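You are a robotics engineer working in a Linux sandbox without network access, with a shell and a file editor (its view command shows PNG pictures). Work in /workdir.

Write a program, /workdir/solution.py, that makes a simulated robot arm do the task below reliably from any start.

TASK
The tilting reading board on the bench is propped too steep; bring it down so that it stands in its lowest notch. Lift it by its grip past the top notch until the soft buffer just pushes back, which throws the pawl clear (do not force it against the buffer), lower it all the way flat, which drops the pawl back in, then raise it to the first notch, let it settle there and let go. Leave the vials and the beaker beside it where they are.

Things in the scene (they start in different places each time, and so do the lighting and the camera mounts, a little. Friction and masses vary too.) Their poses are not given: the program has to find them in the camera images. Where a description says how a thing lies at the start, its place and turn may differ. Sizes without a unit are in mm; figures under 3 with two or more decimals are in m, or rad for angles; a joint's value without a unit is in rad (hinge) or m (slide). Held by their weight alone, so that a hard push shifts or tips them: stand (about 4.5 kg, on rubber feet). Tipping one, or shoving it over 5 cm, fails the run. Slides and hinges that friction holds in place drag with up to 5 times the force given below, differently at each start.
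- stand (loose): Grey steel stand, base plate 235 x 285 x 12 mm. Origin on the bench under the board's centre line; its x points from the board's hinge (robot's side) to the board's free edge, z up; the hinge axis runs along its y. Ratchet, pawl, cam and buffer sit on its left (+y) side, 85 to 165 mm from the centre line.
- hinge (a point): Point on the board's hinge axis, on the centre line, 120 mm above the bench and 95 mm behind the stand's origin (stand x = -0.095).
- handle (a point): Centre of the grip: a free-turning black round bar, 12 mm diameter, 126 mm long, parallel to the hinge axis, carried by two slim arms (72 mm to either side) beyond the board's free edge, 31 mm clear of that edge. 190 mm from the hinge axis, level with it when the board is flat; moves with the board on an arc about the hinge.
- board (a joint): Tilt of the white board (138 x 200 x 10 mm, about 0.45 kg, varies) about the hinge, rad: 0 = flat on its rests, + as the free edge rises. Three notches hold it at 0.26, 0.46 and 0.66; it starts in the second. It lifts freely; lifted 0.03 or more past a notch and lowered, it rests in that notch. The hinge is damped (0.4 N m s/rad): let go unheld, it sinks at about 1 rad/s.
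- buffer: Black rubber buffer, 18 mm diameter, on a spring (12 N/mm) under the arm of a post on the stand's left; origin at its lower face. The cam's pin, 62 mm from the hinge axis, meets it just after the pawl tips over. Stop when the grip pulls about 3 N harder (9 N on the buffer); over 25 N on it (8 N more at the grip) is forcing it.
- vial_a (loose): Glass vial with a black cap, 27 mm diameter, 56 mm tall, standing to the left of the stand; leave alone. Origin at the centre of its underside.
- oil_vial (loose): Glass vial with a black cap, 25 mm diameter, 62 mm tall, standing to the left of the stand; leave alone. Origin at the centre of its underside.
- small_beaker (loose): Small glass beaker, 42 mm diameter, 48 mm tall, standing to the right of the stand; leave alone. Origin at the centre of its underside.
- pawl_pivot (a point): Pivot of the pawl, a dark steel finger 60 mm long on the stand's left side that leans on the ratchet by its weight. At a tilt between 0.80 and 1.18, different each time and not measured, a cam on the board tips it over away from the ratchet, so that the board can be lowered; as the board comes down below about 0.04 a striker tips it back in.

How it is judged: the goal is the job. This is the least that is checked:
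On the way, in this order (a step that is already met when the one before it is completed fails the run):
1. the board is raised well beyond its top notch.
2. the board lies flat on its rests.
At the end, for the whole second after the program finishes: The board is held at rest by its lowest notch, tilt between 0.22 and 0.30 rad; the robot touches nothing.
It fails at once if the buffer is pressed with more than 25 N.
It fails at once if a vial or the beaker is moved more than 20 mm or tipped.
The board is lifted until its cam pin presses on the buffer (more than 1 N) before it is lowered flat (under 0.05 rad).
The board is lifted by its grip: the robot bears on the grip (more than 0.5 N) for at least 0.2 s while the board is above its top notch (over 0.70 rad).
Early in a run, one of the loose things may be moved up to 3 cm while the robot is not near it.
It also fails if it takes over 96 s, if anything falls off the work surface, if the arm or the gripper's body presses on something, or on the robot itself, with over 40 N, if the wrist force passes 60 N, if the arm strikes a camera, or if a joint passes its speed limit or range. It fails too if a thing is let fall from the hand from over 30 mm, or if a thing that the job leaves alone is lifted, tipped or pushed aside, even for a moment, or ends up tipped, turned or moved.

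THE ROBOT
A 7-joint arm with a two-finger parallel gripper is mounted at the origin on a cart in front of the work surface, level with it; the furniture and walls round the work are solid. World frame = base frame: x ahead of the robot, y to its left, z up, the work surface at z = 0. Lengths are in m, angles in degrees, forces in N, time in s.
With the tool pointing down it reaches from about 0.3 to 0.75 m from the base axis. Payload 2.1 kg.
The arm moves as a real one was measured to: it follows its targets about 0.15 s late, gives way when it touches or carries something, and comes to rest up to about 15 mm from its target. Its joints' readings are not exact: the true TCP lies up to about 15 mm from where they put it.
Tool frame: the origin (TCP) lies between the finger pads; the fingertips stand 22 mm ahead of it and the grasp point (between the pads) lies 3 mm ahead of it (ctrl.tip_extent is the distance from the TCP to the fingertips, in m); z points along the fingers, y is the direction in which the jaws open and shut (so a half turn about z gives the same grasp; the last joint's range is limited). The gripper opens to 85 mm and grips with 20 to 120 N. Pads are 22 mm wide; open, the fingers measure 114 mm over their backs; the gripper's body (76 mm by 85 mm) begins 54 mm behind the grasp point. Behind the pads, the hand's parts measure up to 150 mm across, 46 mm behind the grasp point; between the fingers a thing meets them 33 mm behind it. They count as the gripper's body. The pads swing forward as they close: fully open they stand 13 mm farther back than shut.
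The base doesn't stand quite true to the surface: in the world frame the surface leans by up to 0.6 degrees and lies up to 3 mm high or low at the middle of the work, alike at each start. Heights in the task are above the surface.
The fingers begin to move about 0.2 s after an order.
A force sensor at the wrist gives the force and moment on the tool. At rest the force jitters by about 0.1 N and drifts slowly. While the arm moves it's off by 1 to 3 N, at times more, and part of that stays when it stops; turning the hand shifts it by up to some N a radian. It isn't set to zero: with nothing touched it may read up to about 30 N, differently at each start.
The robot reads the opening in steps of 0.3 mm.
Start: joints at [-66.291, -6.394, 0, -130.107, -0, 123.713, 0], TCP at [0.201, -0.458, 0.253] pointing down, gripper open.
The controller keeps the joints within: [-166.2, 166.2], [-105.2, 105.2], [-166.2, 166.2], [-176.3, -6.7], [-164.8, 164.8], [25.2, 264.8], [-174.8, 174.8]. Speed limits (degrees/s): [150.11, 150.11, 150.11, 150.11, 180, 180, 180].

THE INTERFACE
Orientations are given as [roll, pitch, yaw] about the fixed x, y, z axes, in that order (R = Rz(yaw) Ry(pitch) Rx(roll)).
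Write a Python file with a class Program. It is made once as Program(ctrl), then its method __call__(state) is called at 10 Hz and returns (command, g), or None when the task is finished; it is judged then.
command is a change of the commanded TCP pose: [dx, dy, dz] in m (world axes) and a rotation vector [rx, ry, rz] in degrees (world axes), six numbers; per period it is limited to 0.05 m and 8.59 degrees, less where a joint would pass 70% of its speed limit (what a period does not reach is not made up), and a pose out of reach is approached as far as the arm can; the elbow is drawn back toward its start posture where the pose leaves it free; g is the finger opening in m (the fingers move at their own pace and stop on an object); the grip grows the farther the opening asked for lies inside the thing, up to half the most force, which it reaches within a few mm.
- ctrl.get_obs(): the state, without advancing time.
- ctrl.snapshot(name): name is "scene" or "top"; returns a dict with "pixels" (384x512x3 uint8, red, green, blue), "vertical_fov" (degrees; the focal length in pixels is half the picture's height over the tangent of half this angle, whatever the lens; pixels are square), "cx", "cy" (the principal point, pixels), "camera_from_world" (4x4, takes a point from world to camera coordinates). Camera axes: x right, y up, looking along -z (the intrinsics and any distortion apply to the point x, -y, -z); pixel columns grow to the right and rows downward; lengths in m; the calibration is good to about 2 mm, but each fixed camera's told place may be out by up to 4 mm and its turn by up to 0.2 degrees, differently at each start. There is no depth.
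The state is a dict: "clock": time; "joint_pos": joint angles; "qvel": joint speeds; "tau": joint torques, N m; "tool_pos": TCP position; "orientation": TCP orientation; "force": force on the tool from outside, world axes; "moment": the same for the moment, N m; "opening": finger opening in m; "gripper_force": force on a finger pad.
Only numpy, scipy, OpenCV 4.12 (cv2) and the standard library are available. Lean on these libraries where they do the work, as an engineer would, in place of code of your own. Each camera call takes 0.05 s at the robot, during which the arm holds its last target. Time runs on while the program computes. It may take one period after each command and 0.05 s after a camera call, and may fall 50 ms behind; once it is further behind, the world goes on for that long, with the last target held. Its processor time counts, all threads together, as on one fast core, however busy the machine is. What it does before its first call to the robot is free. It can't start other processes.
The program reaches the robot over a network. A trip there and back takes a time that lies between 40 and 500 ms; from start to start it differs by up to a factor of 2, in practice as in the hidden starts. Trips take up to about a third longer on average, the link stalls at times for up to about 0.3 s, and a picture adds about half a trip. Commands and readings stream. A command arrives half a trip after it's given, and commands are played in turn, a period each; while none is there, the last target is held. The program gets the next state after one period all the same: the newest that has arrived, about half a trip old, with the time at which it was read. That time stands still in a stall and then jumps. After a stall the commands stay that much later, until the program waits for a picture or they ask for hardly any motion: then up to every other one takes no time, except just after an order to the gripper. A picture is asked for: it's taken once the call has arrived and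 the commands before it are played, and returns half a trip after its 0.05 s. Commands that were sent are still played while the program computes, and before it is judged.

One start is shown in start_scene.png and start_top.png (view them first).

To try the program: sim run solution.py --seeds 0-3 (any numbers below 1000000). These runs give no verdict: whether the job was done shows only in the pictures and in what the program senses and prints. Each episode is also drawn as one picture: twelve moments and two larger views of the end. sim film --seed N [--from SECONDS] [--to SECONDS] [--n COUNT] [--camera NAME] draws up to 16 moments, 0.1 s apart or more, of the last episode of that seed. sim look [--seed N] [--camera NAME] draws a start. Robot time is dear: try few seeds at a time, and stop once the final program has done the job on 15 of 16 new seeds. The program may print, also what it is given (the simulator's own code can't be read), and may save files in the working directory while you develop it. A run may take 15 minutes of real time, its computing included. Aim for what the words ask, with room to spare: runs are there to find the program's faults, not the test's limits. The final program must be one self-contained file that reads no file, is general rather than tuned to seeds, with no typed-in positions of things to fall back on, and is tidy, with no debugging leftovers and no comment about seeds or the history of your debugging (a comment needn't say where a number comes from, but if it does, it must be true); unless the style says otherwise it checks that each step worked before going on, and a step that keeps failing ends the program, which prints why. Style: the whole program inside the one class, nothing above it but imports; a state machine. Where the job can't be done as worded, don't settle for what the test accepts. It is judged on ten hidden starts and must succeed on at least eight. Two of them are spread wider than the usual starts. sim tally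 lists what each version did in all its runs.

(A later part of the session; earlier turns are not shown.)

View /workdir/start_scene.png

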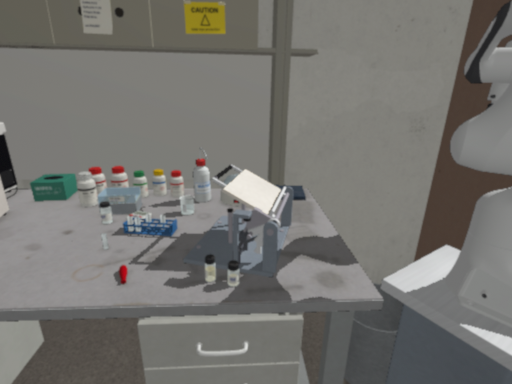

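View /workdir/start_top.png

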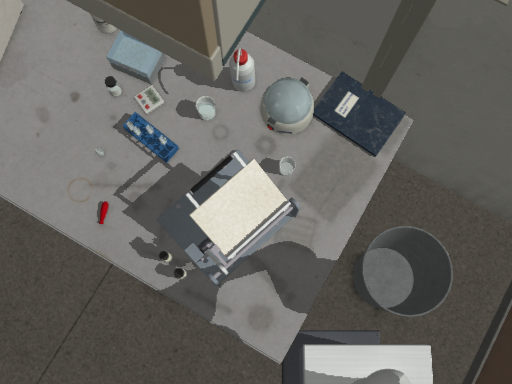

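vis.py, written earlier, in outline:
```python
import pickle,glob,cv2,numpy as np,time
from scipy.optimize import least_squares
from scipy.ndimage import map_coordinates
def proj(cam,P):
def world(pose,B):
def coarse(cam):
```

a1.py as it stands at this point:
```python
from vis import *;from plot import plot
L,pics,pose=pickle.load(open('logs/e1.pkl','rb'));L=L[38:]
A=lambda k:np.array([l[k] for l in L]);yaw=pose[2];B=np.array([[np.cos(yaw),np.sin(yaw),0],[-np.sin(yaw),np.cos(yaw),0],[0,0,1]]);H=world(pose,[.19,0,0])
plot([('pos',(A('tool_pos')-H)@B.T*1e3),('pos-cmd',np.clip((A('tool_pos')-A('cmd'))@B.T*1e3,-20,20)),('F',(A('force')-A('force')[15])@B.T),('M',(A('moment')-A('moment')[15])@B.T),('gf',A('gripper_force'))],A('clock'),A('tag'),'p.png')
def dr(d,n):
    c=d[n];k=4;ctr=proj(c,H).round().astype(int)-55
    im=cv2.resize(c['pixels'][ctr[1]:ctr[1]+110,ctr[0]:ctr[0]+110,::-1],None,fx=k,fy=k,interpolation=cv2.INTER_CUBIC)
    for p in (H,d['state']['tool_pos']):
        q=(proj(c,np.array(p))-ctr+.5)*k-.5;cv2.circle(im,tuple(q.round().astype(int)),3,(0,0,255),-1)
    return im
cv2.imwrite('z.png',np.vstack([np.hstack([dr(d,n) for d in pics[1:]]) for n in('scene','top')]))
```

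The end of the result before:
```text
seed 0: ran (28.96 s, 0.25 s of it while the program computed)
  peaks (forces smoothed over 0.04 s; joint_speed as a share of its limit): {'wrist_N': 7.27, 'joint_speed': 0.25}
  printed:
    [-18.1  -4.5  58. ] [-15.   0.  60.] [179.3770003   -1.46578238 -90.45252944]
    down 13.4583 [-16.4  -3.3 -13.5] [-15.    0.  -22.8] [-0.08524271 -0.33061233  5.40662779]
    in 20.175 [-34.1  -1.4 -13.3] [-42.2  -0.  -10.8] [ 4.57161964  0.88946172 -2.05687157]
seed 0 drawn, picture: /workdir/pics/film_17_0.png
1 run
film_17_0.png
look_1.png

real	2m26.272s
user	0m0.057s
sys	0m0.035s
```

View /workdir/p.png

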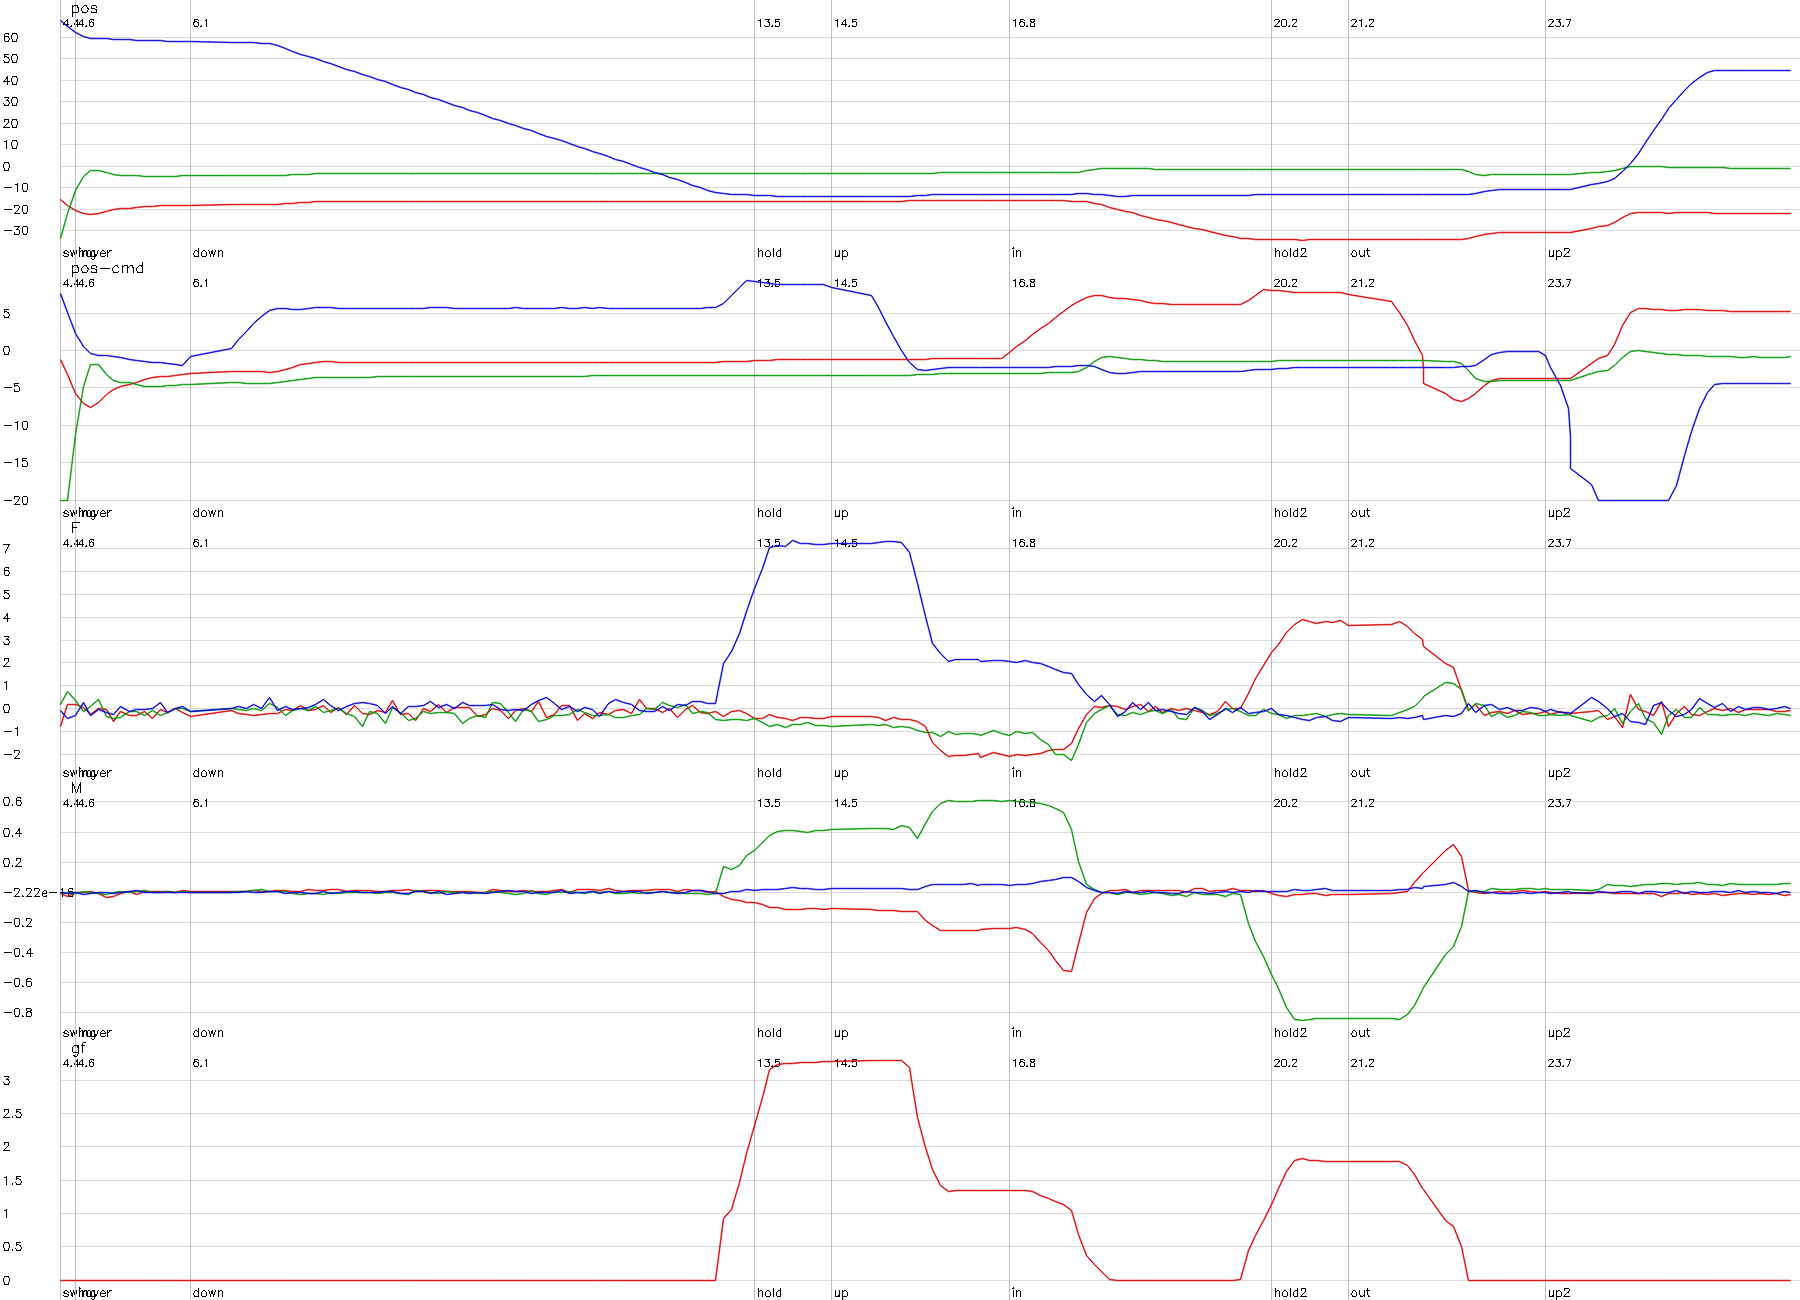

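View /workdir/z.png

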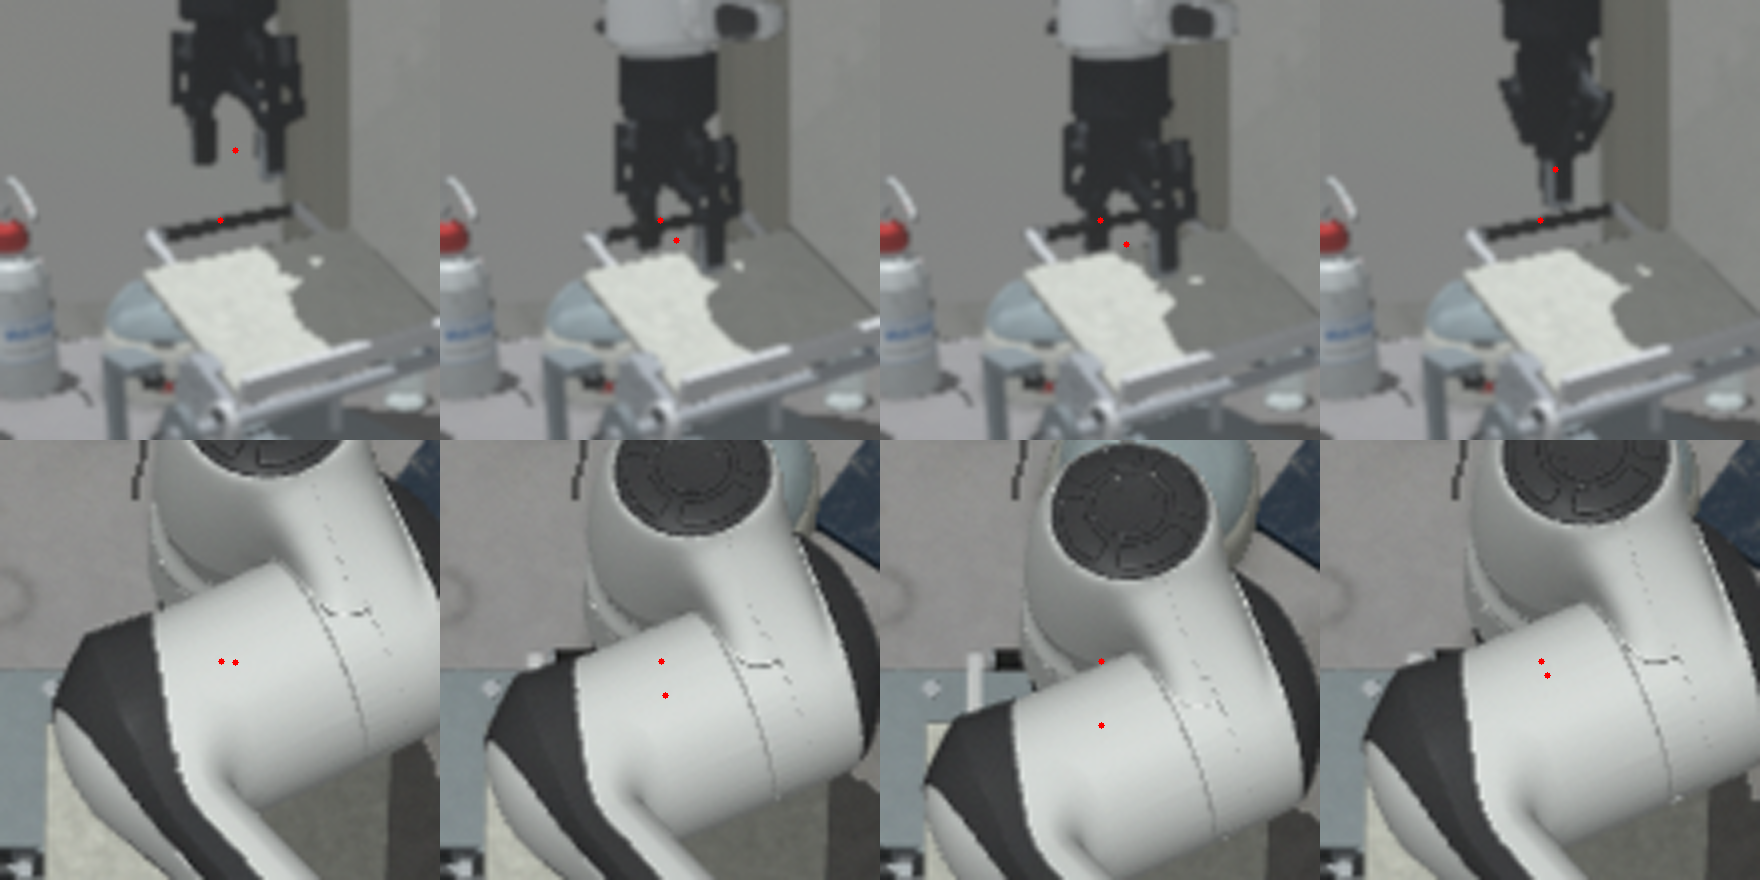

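```bash
cd /workdir; cat > solution.py <<'E'
from collections import Counter, deque

import cv2
import numpy as np
from scipy.ndimage import map_coordinates
from scipy.optimize import least_squares
from scipy.spatial.transform import Rotation


class Program:
    """Brings the tilting reading board down to its lowest notch.

    A state machine. Each state is a generator method that yields one motion per control period,
    checks its result and returns the next state (None when the program is over):

        look > approach > feel > grasp > lift > lower > prop > release > verify

    The hand points down throughout; the grip turns freely in it as the board tilts.
    A pose is (hinge x, hinge y, yaw, tilt). Board coordinates are (out from the hinge, to the
    left, above the board's mid-plane). Units are m, rad, N and s.
    """

    # Stand and board
    HINGE_HEIGHT = 0.120
    GRIP_ARM = 0.190
    GRIP_RADIUS = 0.006
    GRIP_HALF_LENGTH = 0.063
    ARM_OFFSET = 0.072
    NEAR_EDGE = 0.015
    FREE_EDGE = 0.153
    HALF_WIDTH = 0.100
    TOP_FACE = 0.005
    NOTCHES = (0.26, 0.46, 0.66)
    START_TILT = NOTCHES[1]
    BUFFER_ZONE = (0.72, 1.35)      # tilts between which the buffer is felt for
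    PROP_TILT = 0.35                # safely past the first notch and short of the second
    TILT_TOLERANCE = 0.06

    # Hand
    OPEN = 0.085
    NARROW = 0.025                  # with the grip between the pads, a finger clears the board
    PAD_SWING = 0.013
    HOLD_DEPTH = 0.016              # fingertips below the grip's centre

    # Motion
    PERIOD = 0.1
    LAG_PERIODS = 4                 # from a command to the reading that shows it
    SERVO_GAIN = 0.3
    COMPLIANCE = 0.0007             # m/s per N of force across the grip's arc
    CARRY_SPEED = 0.028
    LANDING_SPEED = 0.008
    SEARCH_SPEED = 0.005
    PRESS_SPEED = 0.0015
    UP = np.array([0.0, 0.0, 1.0])

    # Forces
    PAD_TOUCH = 0.25
    WRIST_TOUCH = 4.0
    BUFFER_ONSET = 1.0
    BUFFER_PULL = 2.7
    LANDED_PUSH = 1.2
    BLOCKED_PUSH = 3.0
    BLOCKED_PULL = 7.0
    OVERLOAD = 25.0

    MAX_FAILURES = 3
    TIME_LIMIT = 88.0

    def __init__(self, ctrl):
        self.ctrl = ctrl
        self.outline = self._make_outline()
        self.failures = Counter()
        self.recent_steps = deque(maxlen=20)
        self.recent_forces = deque(maxlen=3)
        self.stale_periods = 0
        self.opening = self.OPEN
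        self.holding = False
        self.giving_up = False
        self.obs = None
        self.home = None            # where the arm leaves the cameras a clear view
        self.target = None          # commanded TCP position
        self.attitude = None        # commanded TCP orientation
        self.pose = None            # the board as the top camera places it
        self.scene_pose = None      # the board as the scene camera places it
        self.stand_at_rest = False
        self.ahead = None           # the stand's x axis
        self.left = None            # the stand's y axis
        self.grip = None            # the grip's centre at the start tilt
        self.pivot = None           # centre of the TCP's arc while it holds the grip
        self.force_zero = np.zeros(3)
        self._enter(self.look)

    def __call__(self, state):
        self._sense(state)
        if state["clock"] > self.TIME_LIMIT and self.state in (self.look, self.feel, self.lift):
            self._enter(self._give_up("out of time"))
        while self.state is not None:
            try:
                return self._command(next(self.activity)), self.opening
            except StopIteration as finished:
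                self._enter(finished.value)
        return None

    def _enter(self, state):
        self.state = state
        self.activity = state() if state else None

    def _retry(self, state, reason):
        """Counts a failure of the current state and returns the state to go on with."""
        name = self.state.__name__
        self.failures[name] += 1
        if self.failures[name] >= self.MAX_FAILURES:
            return self._give_up(f"{name} keeps failing: {reason}")
        print(f"{name}: {reason}; trying again")
        return state

    def _give_up(self, reason):
        print(f"Giving up: {reason}")
        self.giving_up = True
        return self.set_down if self.holding else None

    # ------------------------------------------------------------------ states

    def look(self):
        """Finds the board with the arm out of the cameras' way."""
        if np.linalg.norm(self.target - self.home) > 0.05:
            yield from self._move_to(self._position() + 0.05 * self.UP, 0.05, 0.01)
            yield from self._swing(self.home, self.attitude)
        self.opening = self.OPEN
        pose, support = self._find_board(self.ctrl.snapshot("top"))
        if support < 0.75:
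            yield from self._wait(5)
            return self._retry(self.look, "the board is not recognised")
        self.scene_pose, _ = self._fit(self.ctrl.snapshot("scene"), pose)
        self.stand_at_rest = self.pose is not None and np.allclose(pose, self.pose, atol=0.004)
        self.pose = pose
        self.ahead = np.array([np.cos(pose[2]), np.sin(pose[2]), 0.0])
        self.left = np.cross(self.UP, self.ahead)
        self.grip = self._to_world(pose, np.array([self.GRIP_ARM, 0.0, 0.0]))
        return self.approach

    def approach(self):
        """Brings the open jaws above the grip and checks that the stand is still where it was."""
        hover = self.grip - 0.013 * self.ahead + 0.045 * self.UP
        jaws_across_grip = Rotation.from_euler("xyz", [np.pi, 0.0, self.pose[2] - np.pi / 2])
        yield from self._swing(hover, jaws_across_grip)
        picture = self.ctrl.snapshot("scene")
        if not self.stand_at_rest and self._support(picture, self.scene_pose) < 0.45:
            return self._retry(self.look, "the stand seems to have moved")
        if not (yield from self._move_to(hover - 0.02 * self.UP, 0.03, 0.006)):
            return self._retry(self.look, "the hand does not reach the grip")
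        return self.feel

    def feel(self):
        """Locates the grip in the arm's own readings, which differ from the cameras' by some mm.

        The near finger comes down on the board, then the far pad is drawn back against the grip.
        """
        on_board = yield from self._probe(self.grip - 0.013 * self.ahead, -self.UP, 0.012, 0.05)
        if on_board is None:
            return self._retry(self.look, "the finger does not meet the board")
        yield from self._back_off(self.UP)
        on_grip = yield from self._probe(on_board + 0.004 * self.UP, -self.ahead, 0.009, 0.05)
        if on_grip is None:
            return self._retry(self.look, "the pad does not meet the grip")
        yield from self._back_off(self.ahead)

        half = self.obs["opening"] / 2
        grip_ahead = on_grip @ self.ahead + half - self.GRIP_RADIUS
        finger_to_grip = grip_ahead - (on_board @ self.ahead - half)
        grip_height = (on_board[2] - (self.ctrl.tip_extent - self.PAD_SWING)
                       + finger_to_grip * np.tan(self.START_TILT)
                       - self.TOP_FACE / np.cos(self.START_TILT))
        shift = ((grip_ahead - self.grip @ self.ahead) * self.ahead
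                 + (grip_height - self.grip[2]) * self.UP)
        if np.linalg.norm(shift) > 0.03:
            return self._retry(self.look, "touch and pictures disagree")
        self.grip = self.grip + shift
        return self.grasp

    def grasp(self):
        """Narrows the jaws above the board's edge, slides them down round the grip, shuts them."""
        tips_at_grip = self.grip + self.ctrl.tip_extent * self.UP + 0.001 * self.ahead
        placed = yield from self._move_to(tips_at_grip - 0.004 * self.UP, 0.03, 0.003)
        if placed:
            yield from self._set_jaws(self.NARROW)
            placed = yield from self._move_to(tips_at_grip - self.HOLD_DEPTH * self.UP, 0.015, 0.003)
        if not placed:
            return self._retry(self.look, "the fingers do not get round the grip")
        yield from self._wait(self.LAG_PERIODS)
        if self.obs["gripper_force"] < self.PAD_TOUCH:
            self.force_zero = np.mean(self.recent_forces, axis=0)
        yield from self._set_jaws(0.0)
        if abs(self.obs["opening"] - 2 * self.GRIP_RADIUS) > 0.004 or self.obs["gripper_force"] < 10:
            yield from self._set_jaws(self.NARROW)
            return self._retry(self.look, "the jaws did not shut on the grip")
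        self.holding = True
        self.pivot = self._position() - self.GRIP_ARM * self._radial(self.START_TILT)
        return self.lift

    def lift(self):
        """Lifts the board, slowly past the top notch, until the buffer pushes back."""
        if not (yield from self._carry_to(self.BUFFER_ZONE[0])):
            return self._give_up("the board does not lift freely")
        tilts, pulls = [], []
        pressed_periods = 0
        while self._tilt() < self.BUFFER_ZONE[1] and self._held_well():
            tilts.append(self._tilt())
            pulls.append(self._pull())
            behind = tilts[-1] - np.array(tilts)
            free_pulls = np.array(pulls)[(behind > 0.025) & (behind < 0.1)]
            extra = np.mean(pulls[-2:]) - np.median(free_pulls if len(free_pulls) > 4 else pulls)
            if extra > self.BUFFER_PULL - (0.5 if pressed_periods else 0.0):
                pressed_periods += 1
                if pressed_periods > self.LAG_PERIODS + 1:
                    print(f"Buffer met at {tilts[-1]:.2f} rad, {extra:.1f} N more at the grip")
                    return self.lower
                yield self._arc_step(0.0)
            else:
                pressed_periods = 0
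                yield self._arc_step(self.PRESS_SPEED if extra > self.BUFFER_ONSET else self.SEARCH_SPEED)
        return self._give_up("the buffer was not felt")

    def lower(self):
        """Lowers the board onto its rests; a notch stops it if the pawl was not thrown clear."""
        yield from self._carry_to(0.05)
        landed = yield from self._land(-0.12)
        if landed and abs(self._tilt()) < self.TILT_TOLERANCE:
            print(f"Flat on the rests at {self._tilt():.2f} rad")
            self.pivot = self._position() - self.GRIP_ARM * self._radial(0.0)
            return self.prop
        if landed and self._tilt() > self.NOTCHES[0] - self.TILT_TOLERANCE:
            return self._retry(self.lift, "the pawl still holds the board")
        return self._retry(self.lower, f"the board is not on its rests at {self._tilt():.2f} rad")

    def prop(self):
        """Raises the board past the first notch and lets it settle there."""
        if not (yield from self._carry_to(self.PROP_TILT)):
            return self._retry(self.lower, "the board does not rise freely")
        landed = yield from self._land(self.NOTCHES[0] - self.TILT_TOLERANCE)
        if not landed:
            return self._retry(self.lower, "the pawl does not catch the board")
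        if self._tilt() > self.NOTCHES[0] + self.TILT_TOLERANCE:
            return self._retry(self.lift, "the board rests above the first notch")
        print(f"Settled at {self._tilt():.2f} rad")
        return self.release

    def set_down(self):
        """After a failure, lowers the board onto whatever carries it, so that it is not dropped."""
        yield from self._land(-0.12)
        return self.release

    def release(self):
        """Lets go and lifts the hand clear."""
        self.holding = False
        yield from self._set_jaws(self.NARROW)
        above = self._position() + 0.06 * self.UP
        yield from self._move_to(above - 0.04 * self.UP, 0.015, 0.006)
        clear = yield from self._move_to(above, 0.05, 0.015)
        if not clear or self.obs["gripper_force"] > self.PAD_TOUCH:
            return self._retry(self.release, "the hand is not clear")
        return None if self.giving_up else self.verify

    def verify(self):
        """Checks in the scene picture which notch the board stands in."""
        yield from self._wait(2)
        picture = self.ctrl.snapshot("scene")
        tilt = max((0.0, *self.NOTCHES),
                   key=lambda t: self._support(picture, np.append(self.scene_pose[:3], t), 1.5))
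        if tilt != self.NOTCHES[0]:
            return self._give_up(f"the picture shows the board near {tilt:.2f} rad")
        print("Done: the board stands in its lowest notch")
        return None

    # ----------------------------------------------------------------- sensing

    def _sense(self, state):
        if self.obs is None:
            self.home = np.array(state["tool_pos"])
            self.target = self.home.copy()
            self.attitude = Rotation.from_euler("xyz", state["orientation"], degrees=True)
        elif state["clock"] <= self.obs["clock"]:
            self.stale_periods += 1
        else:
            self.stale_periods = 0
        self.obs = state
        self.recent_forces.append(np.array(state["force"]))

    def _position(self):
        return np.array(self.obs["tool_pos"])

    def _expected_position(self):
        """Where the TCP will be once the commands under way have taken effect."""
        under_way = list(self.recent_steps)[-(self.LAG_PERIODS + self.stale_periods):]
        return self._position() + np.sum(under_way, axis=0)

    def _force(self):
        return self.recent_forces[-1] - self.force_zero

    def _radial(self, tilt):
        return np.cos(tilt) * self.ahead + np.sin(tilt) * self.UP

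    def _tangent(self, tilt):
        return self._radial(tilt + np.pi / 2)

    def _tilt_at(self, position):
        offset = position - self.pivot
        return np.arctan2(offset[2], offset @ self.ahead)

    def _tilt(self):
        return self._tilt_at(self._position())

    def _pull(self):
        """The force with which the hand raises the grip along its arc."""
        return -self._force() @ self._tangent(self._tilt())

    def _held_well(self):
        return self.obs["opening"] > self.GRIP_RADIUS and np.linalg.norm(self._force()) < self.OVERLOAD

    # ------------------------------------------------------------------ motion

    def _command(self, motion):
        """Books a motion (a step, or a step and a rotation vector) and returns it as a command."""
        step, turn = motion[:3], (motion[3:] if len(motion) > 3 else np.zeros(3))
        self.target = self.target + step
        self.attitude = Rotation.from_rotvec(turn) * self.attitude
        self.recent_steps.append(step)
        return np.concatenate([step, np.degrees(turn)])

    def _wait(self, periods):
        for _ in range(periods):
            yield np.zeros(3)

    def _set_jaws(self, opening):
        """Orders an opening and waits until the fingers are there or have gripped something."""
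        self.opening = opening
        for _ in range(25):
            yield np.zeros(3)
            gripping = opening == 0.0 and self.obs["gripper_force"] > 20
            if gripping or abs(self.obs["opening"] - opening) < 0.002:
                break
        yield from self._wait(2)

    def _swing(self, goal, attitude):
        """Swings the hand round the robot's base to a goal, arching over the things on the bench."""
        start, end = (np.array([np.hypot(p[0], p[1]), np.arctan2(p[1], p[0]), p[2]])
                      for p in (self.target, goal))
        turn = (attitude * self.attitude.inv()).as_rotvec()
        periods = int(15 + 11 * max(abs(end[1] - start[1]), np.linalg.norm(turn)))
        shares = (1 - np.cos(np.linspace(0, np.pi, periods + 1))) / 2
        for before, share in zip(shares, shares[1:]):
            radius, bearing, height = start + share * (end - start)
            point = np.array([radius * np.cos(bearing), radius * np.sin(bearing),
                              height + 0.1 * np.sin(np.pi * share)])
            yield np.concatenate([point - self.target, (share - before) * turn])
        yield from self._wait(2)

    def _servo_step(self, error, speed):
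        step = self.SERVO_GAIN * error
        return step * min(1.0, speed * self.PERIOD / max(np.linalg.norm(step), 1e-9))

    def _move_to(self, goal, speed, tolerance):
        """Steers the measured TCP to a nearby goal. False if it is blocked or does not arrive."""
        start_force = self._force()
        for _ in range(70):
            if np.linalg.norm(goal - self._position()) < tolerance:
                return True
            if np.linalg.norm(self._force() - start_force) > 0.6 * self.OVERLOAD:
                break
            yield self._servo_step(goal - self._expected_position(), speed)
        return False

    def _probe(self, point, direction, speed, reach):
        """Moves along a line until a finger touches. Returns the TCP's position then, or None.

        The line runs through `point`, and the search ends `reach` beyond it.
        """
        free = False
        for _ in range(120):
            pad_touches = self.obs["gripper_force"] > self.PAD_TOUCH
            if not free and not pad_touches:
                free = True
                self.force_zero = self.recent_forces[-1]
            if free and (pad_touches or -self._force() @ direction > self.WRIST_TOUCH):
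                return self._position()
            if (self._position() - point) @ direction > reach:
                break
            error = point - self._expected_position()
            advance = 0.0 if self.stale_periods else speed * self.PERIOD
            yield advance * direction + self._servo_step(error - (error @ direction) * direction, 0.02)
        return None

    def _back_off(self, direction):
        """Takes the load off a finger that has just touched."""
        for _ in range(3):
            yield 0.003 * direction

    def _arc_step(self, speed):
        """One period along the grip's arc, giving way to forces across it; none while the link stalls."""
        if self.stale_periods:
            return np.zeros(3)
        travel = speed * self.PERIOD
        along = travel * self._tangent(self._tilt_at(self.target) + travel / (2 * self.GRIP_ARM))
        across = self._force() + self._pull() * self._tangent(self._tilt())
        return along + self.COMPLIANCE * self.PERIOD * across

    def _carry_to(self, tilt):
        """Carries the board to a tilt. False if something stops it on the way."""
        sign = np.sign(tilt - self._tilt())
        speed = 0.0
        for _ in range(150):
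            if sign * (tilt - self._tilt()) < 0.015:
                return True
            pull = self._pull()
            blocked = pull > self.BLOCKED_PULL if sign > 0 else pull < -self.BLOCKED_PUSH
            if blocked or not self._held_well():
                break
            remaining = sign * (tilt - self._tilt_at(self._expected_position())) * self.GRIP_ARM
            wanted = np.clip(self.SERVO_GAIN * remaining / self.PERIOD, self.SEARCH_SPEED, self.CARRY_SPEED)
            speed = min(wanted, speed + 0.007)
            yield self._arc_step(sign * speed)
        return False

    def _land(self, lowest_tilt):
        """Lowers the board until the stand carries it. False if nothing does above `lowest_tilt`."""
        pushed_periods = 0
        while self._tilt() > lowest_tilt and self.obs["opening"] > self.GRIP_RADIUS:
            pushed_periods = pushed_periods + 1 if self._pull() < -self.LANDED_PUSH else 0
            if pushed_periods > self.LAG_PERIODS:
                return True
            yield self._arc_step(0.0 if pushed_periods else -self.LANDING_SPEED)
        return False

    # ------------------------------------------------------------------ vision

    def _make_outline(self):
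        """Points on the board's visible lines, each with its line's direction and its kind."""
        edge, side, top, arm = self.FREE_EDGE, self.HALF_WIDTH, self.TOP_FACE, self.ARM_OFFSET
        lines = [
            ((edge, -0.09, top), (edge, 0.09, top), 16, "edge"),
            ((0.03, -side, top), (0.148, -side, top), 10, "edge"),
            ((0.085, side, top), (0.148, side, top), 8, "edge"),
            ((self.GRIP_ARM, -0.055, 0), (self.GRIP_ARM, 0.055, 0), 14, "dark"),
            ((0.162, -arm, 0), (0.184, -arm, 0), 4, "bright"),
            ((0.162, arm, 0), (0.184, arm, 0), 4, "bright"),
        ]
        starts, ends, counts, kinds = (np.array(column) for column in zip(*lines))
        points = np.concatenate([np.linspace(*line) for line in zip(starts, ends, counts)])
        return points, np.repeat(ends - starts, counts, axis=0), np.repeat(kinds, counts)

    def _to_world(self, pose, points):
        x, y, yaw, tilt = pose
        return Rotation.from_euler("yz", [-tilt, yaw]).apply(points) + [x, y, self.HINGE_HEIGHT]

    @staticmethod
    def _project(picture, points):
        transform = np.asarray(picture["camera_from_world"])
        x, y, z = np.moveaxis(points @ transform[:3, :3].T + transform[:3, 3], -1, 0)
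        focal = picture["pixels"].shape[0] / 2 / np.tan(np.radians(picture["vertical_fov"]) / 2)
        return np.stack([picture["cx"] - focal * x / z, picture["cy"] + focal * y / z], axis=-1)

    @staticmethod
    def _grey(picture):
        grey = cv2.cvtColor(picture["pixels"], cv2.COLOR_RGB2GRAY).astype(np.float32)
        return cv2.GaussianBlur(grey, (0, 0), 0.7)

    def _find_board(self, picture):
        """Matches a template of the board to a plan view and refines the best matches.

        Returns the best pose and the share of the outline that bears it out.
        """
        cell, half, middle = 0.005, 30, 0.1
        xs, ys = np.meshgrid(np.arange(0.05, 0.95, cell), np.arange(-0.8, 0.8, cell))
        heights = np.full_like(xs, self.HINGE_HEIGHT + middle * np.sin(self.START_TILT))
        pixels = self._project(picture, np.dstack([xs, ys, heights])).astype(np.float32)
        plan = cv2.remap(self._grey(picture), pixels, None, cv2.INTER_LINEAR,
                         borderMode=cv2.BORDER_REFLECT)
        dx, dy = (np.mgrid[-half:half + 1, -half:half + 1] * cell)[::-1]
        foreshortening = np.cos(self.START_TILT)

        matches = []
        for yaw in np.radians(np.arange(-90, 121, 5)):
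            heading = np.array([np.cos(yaw), np.sin(yaw)])
            out = (dx * heading[0] + dy * heading[1]) / foreshortening + middle
            side = abs(dy * heading[0] - dx * heading[1])
            template = np.full(out.shape, 0.5, np.float32)
            template[(out > self.NEAR_EDGE) & (out < self.FREE_EDGE) & (side < self.HALF_WIDTH)] = 1.0
            template[(out > self.FREE_EDGE) & (out < self.GRIP_ARM)
                     & (abs(side - self.ARM_OFFSET) < cell)] = 1.0
            template[(abs(out - self.GRIP_ARM) < 0.007) & (side < self.GRIP_HALF_LENGTH)] = -0.3
            mask = ((out > 0.005) & (out < 0.205) & (side < 0.115)).astype(np.float32)
            scores = cv2.matchTemplate(plan, template, cv2.TM_CCOEFF_NORMED, mask=mask)
            scores[~(abs(scores) <= 1.0)] = 0.0
            _, score, _, (column, row) = cv2.minMaxLoc(scores)
            centre = np.array([xs[0, column + half], ys[row + half, 0]])
            hinge = centre - middle * foreshortening * heading
            matches.append((score, [*hinge, yaw, self.START_TILT]))
        fits = [self._fit(picture, pose) for _, pose in sorted(matches, reverse=True)[:5]]
        return max(fits, key=lambda fit: fit[1])

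    def _trace(self, picture, pose, reach):
        """Looks for each outline point up to `reach` pixels to either side of its line.

        Returns the expected pixels, the lines' normals, the offsets found and which are valid.
        """
        points, directions, kinds = self.outline
        expected = self._project(picture, self._to_world(pose, points))
        along = self._project(picture, self._to_world(pose, points + 0.01 * directions)) - expected
        along /= np.linalg.norm(along, axis=1, keepdims=True)
        normals = along[:, ::-1] * [-1, 1]
        offsets = np.arange(-reach, reach + 0.01, 0.1)
        grey = self._grey(picture)

        def profile(shift):
            centres = expected[:, None] + (offsets + shift)[:, None] * normals[:, None]
            return np.mean([map_coordinates(grey, (centres + k * along[:, None]).T[::-1], order=1).T
                            for k in (-1, 0, 1)], axis=0)

        edge = abs(profile(-0.75) - profile(0.75))
        flanks = [profile(3.2 * sign) - profile(1.2 * sign) for sign in (-1, 1)]
        dark = (np.min(flanks, axis=0) + np.mean(flanks, axis=0)) / 2
        bright = (profile(-0.5) + profile(0.5) - profile(-2.5) - profile(2.5)) / 2
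        response = np.select([kinds[:, None] == "edge", kinds[:, None] == "dark"], [edge, dark], bright)
        best = response.argmax(axis=1)
        valid = (response.max(axis=1) > 5) & (best > 0) & (best < len(offsets) - 1)
        return expected, normals, offsets[best], valid

    def _support(self, picture, pose, tolerance=1.0):
        """The share of the outline that the picture shows within `tolerance` pixels of a pose."""
        _, _, offsets, valid = self._trace(picture, pose, 2.5)
        return np.mean(valid & (abs(offsets) < tolerance))

    def _fit(self, picture, pose):
        """Refines the stand's place and yaw on the outline. Returns the pose and its support."""
        pose = np.array(pose)
        for reach in (5, 3, 2):
            expected, normals, offsets, valid = self._trace(picture, pose, reach)

            def misfit(place):
                moved = self._project(picture, self._to_world([*place, pose[3]], self.outline[0]))
                return valid * (np.sum((moved - expected) * normals, axis=1) - offsets)

            pose[:3] = least_squares(misfit, pose[:3], loss="cauchy", f_scale=reach / 5,
                                     x_scale=[0.001, 0.001, 0.01]).x
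        return pose, self._support(picture, pose)
E
cat > tv.py <<'E'
from vis import *
from solution import Program
np.set_printoptions(suppress=True,precision=2,linewidth=150)
p=Program(None);P=np.load('p.npy')
for d,q in zip(D,P):
    t=time.process_time();pose,s=p._find_board(d['top']);t=time.process_time()-t
    sp,s2=p._fit(d['scene'],pose)
    sh=[p._support(d['scene'],sp+[r*np.cos(a),r*np.sin(a),0,0]) for r in (.01,.02,.03) for a in np.arange(0,6.28,.3)]
    print((pose-q)[:3]*[1e3,1e3,57],round(s,2),round(t,2),(sp-pose)[:3]*[1e3,1e3,57],round(s2,2),np.reshape(sh,(3,-1)).max(1),np.array([p._support(d['scene'],np.append(sp[:3],t),1.5) for t in (0,.26,.46,.66)]))
L,pics,pose=pickle.load(open('logs/e1.pkl','rb'));sp,_=p._fit(pics[0]['scene'],pose);print([p._support(d['scene'],sp) for d in pics])
E
python3 tv.py
```

```text
[-0.01  0.06 -0.  ] 1.0 1.4 [-11.92  -0.12   0.03] 0.98 [0.88 0.54 0.46] [0.11 0.12 0.98 0.18]
[ 0.04 -0.02  0.01] 1.0 1.33 [ 2.38 -1.45  0.33] 0.84 [0.79 0.61 0.55] [0.16 0.25 0.88 0.09]
[ 0.01 -0.03  0.02] 1.0 1.38 [ 2.33  3.17 -1.07] 0.93 [0.73 0.5  0.5 ] [0.14 0.27 1.   0.07]
[-0.   -0.05  0.02] 1.0 1.43 [ 7.94  0.56 -1.18] 1.0 [0.8  0.54 0.54] [0.09 0.21 1.   0.23]
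[0.02 0.01 0.  ] 1.0 1.36 [ 5.67  0.27 -0.63] 0.96 [0.73 0.54 0.48] [0.12 0.23 1.   0.12]
[ 0.01 -0.02  0.01] 1.0 1.34 [-20.44  11.44  -0.68] 0.86 [0.71 0.54 0.52] [0.12 0.07 0.89 0.07]
[ 0.   -0.01 -0.01] 1.0 1.32 [ 6.27  0.35 -1.52] 0.93 [0.75 0.5  0.5 ] [0.21 0.34 1.   0.07]
[-0.01 -0.01  0.02] 1.0 1.33 [-11.08   3.64  -0.38] 0.98 [0.89 0.54 0.5 ] [0.07 0.16 0.98 0.23]
[ 0.   -0.01  0.  ] 0.98 1.43 [-8.16 -0.66 -0.12] 0.91 [0.82 0.55 0.48] [0.29 0.29 0.93 0.04]
[ 0.01 -0.03  0.  ] 1.0 1.43 [ 9.45 -1.47 -1.29] 0.98 [0.75 0.52 0.55] [0.09 0.07 1.   0.3 ]
[ 0.   -0.02  0.01] 1.0 1.38 [ 1.91 -3.3  -0.3 ] 0.98 [0.93 0.52 0.5 ] [0.39 0.11 0.98 0.25]
[-0.    0.04 -0.01] 1.0 1.37 [-5.84 11.31 -1.38] 0.93 [0.77 0.45 0.52] [0.05 0.16 0.96 0.04]
[ 0.01 -0.03 -0.03] 1.0 1.36 [ 0.04 -3.96 -0.62] 1.0 [0.68 0.48 0.5 ] [0.14 0.07 1.   0.18]
[-0.01  0.01 -0.  ] 1.0 1.42 [ 0.02 -3.58 -0.38] 0.88 [0.86 0.52 0.52] [0.23 0.14 0.93 0.2 ]
[-0.    0.01 -0.01] 1.0 1.34 [ 2.4  -3.21 -0.07] 0.84 [0.73 0.64 0.5 ] [0.16 0.23 0.84 0.09]
[-0.01 -0.02  0.  ] 1.0 1.37 [-7.99 -2.29 -0.23] 0.93 [0.77 0.64 0.54] [0.16 0.09 1.   0.23]
[np.float64(0.9821428571428571), np.float64(0.9285714285714286), np.float64(0.8035714285714286), np.float64(0.7857142857142857), np.float64(0.9642857142857143)]
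```

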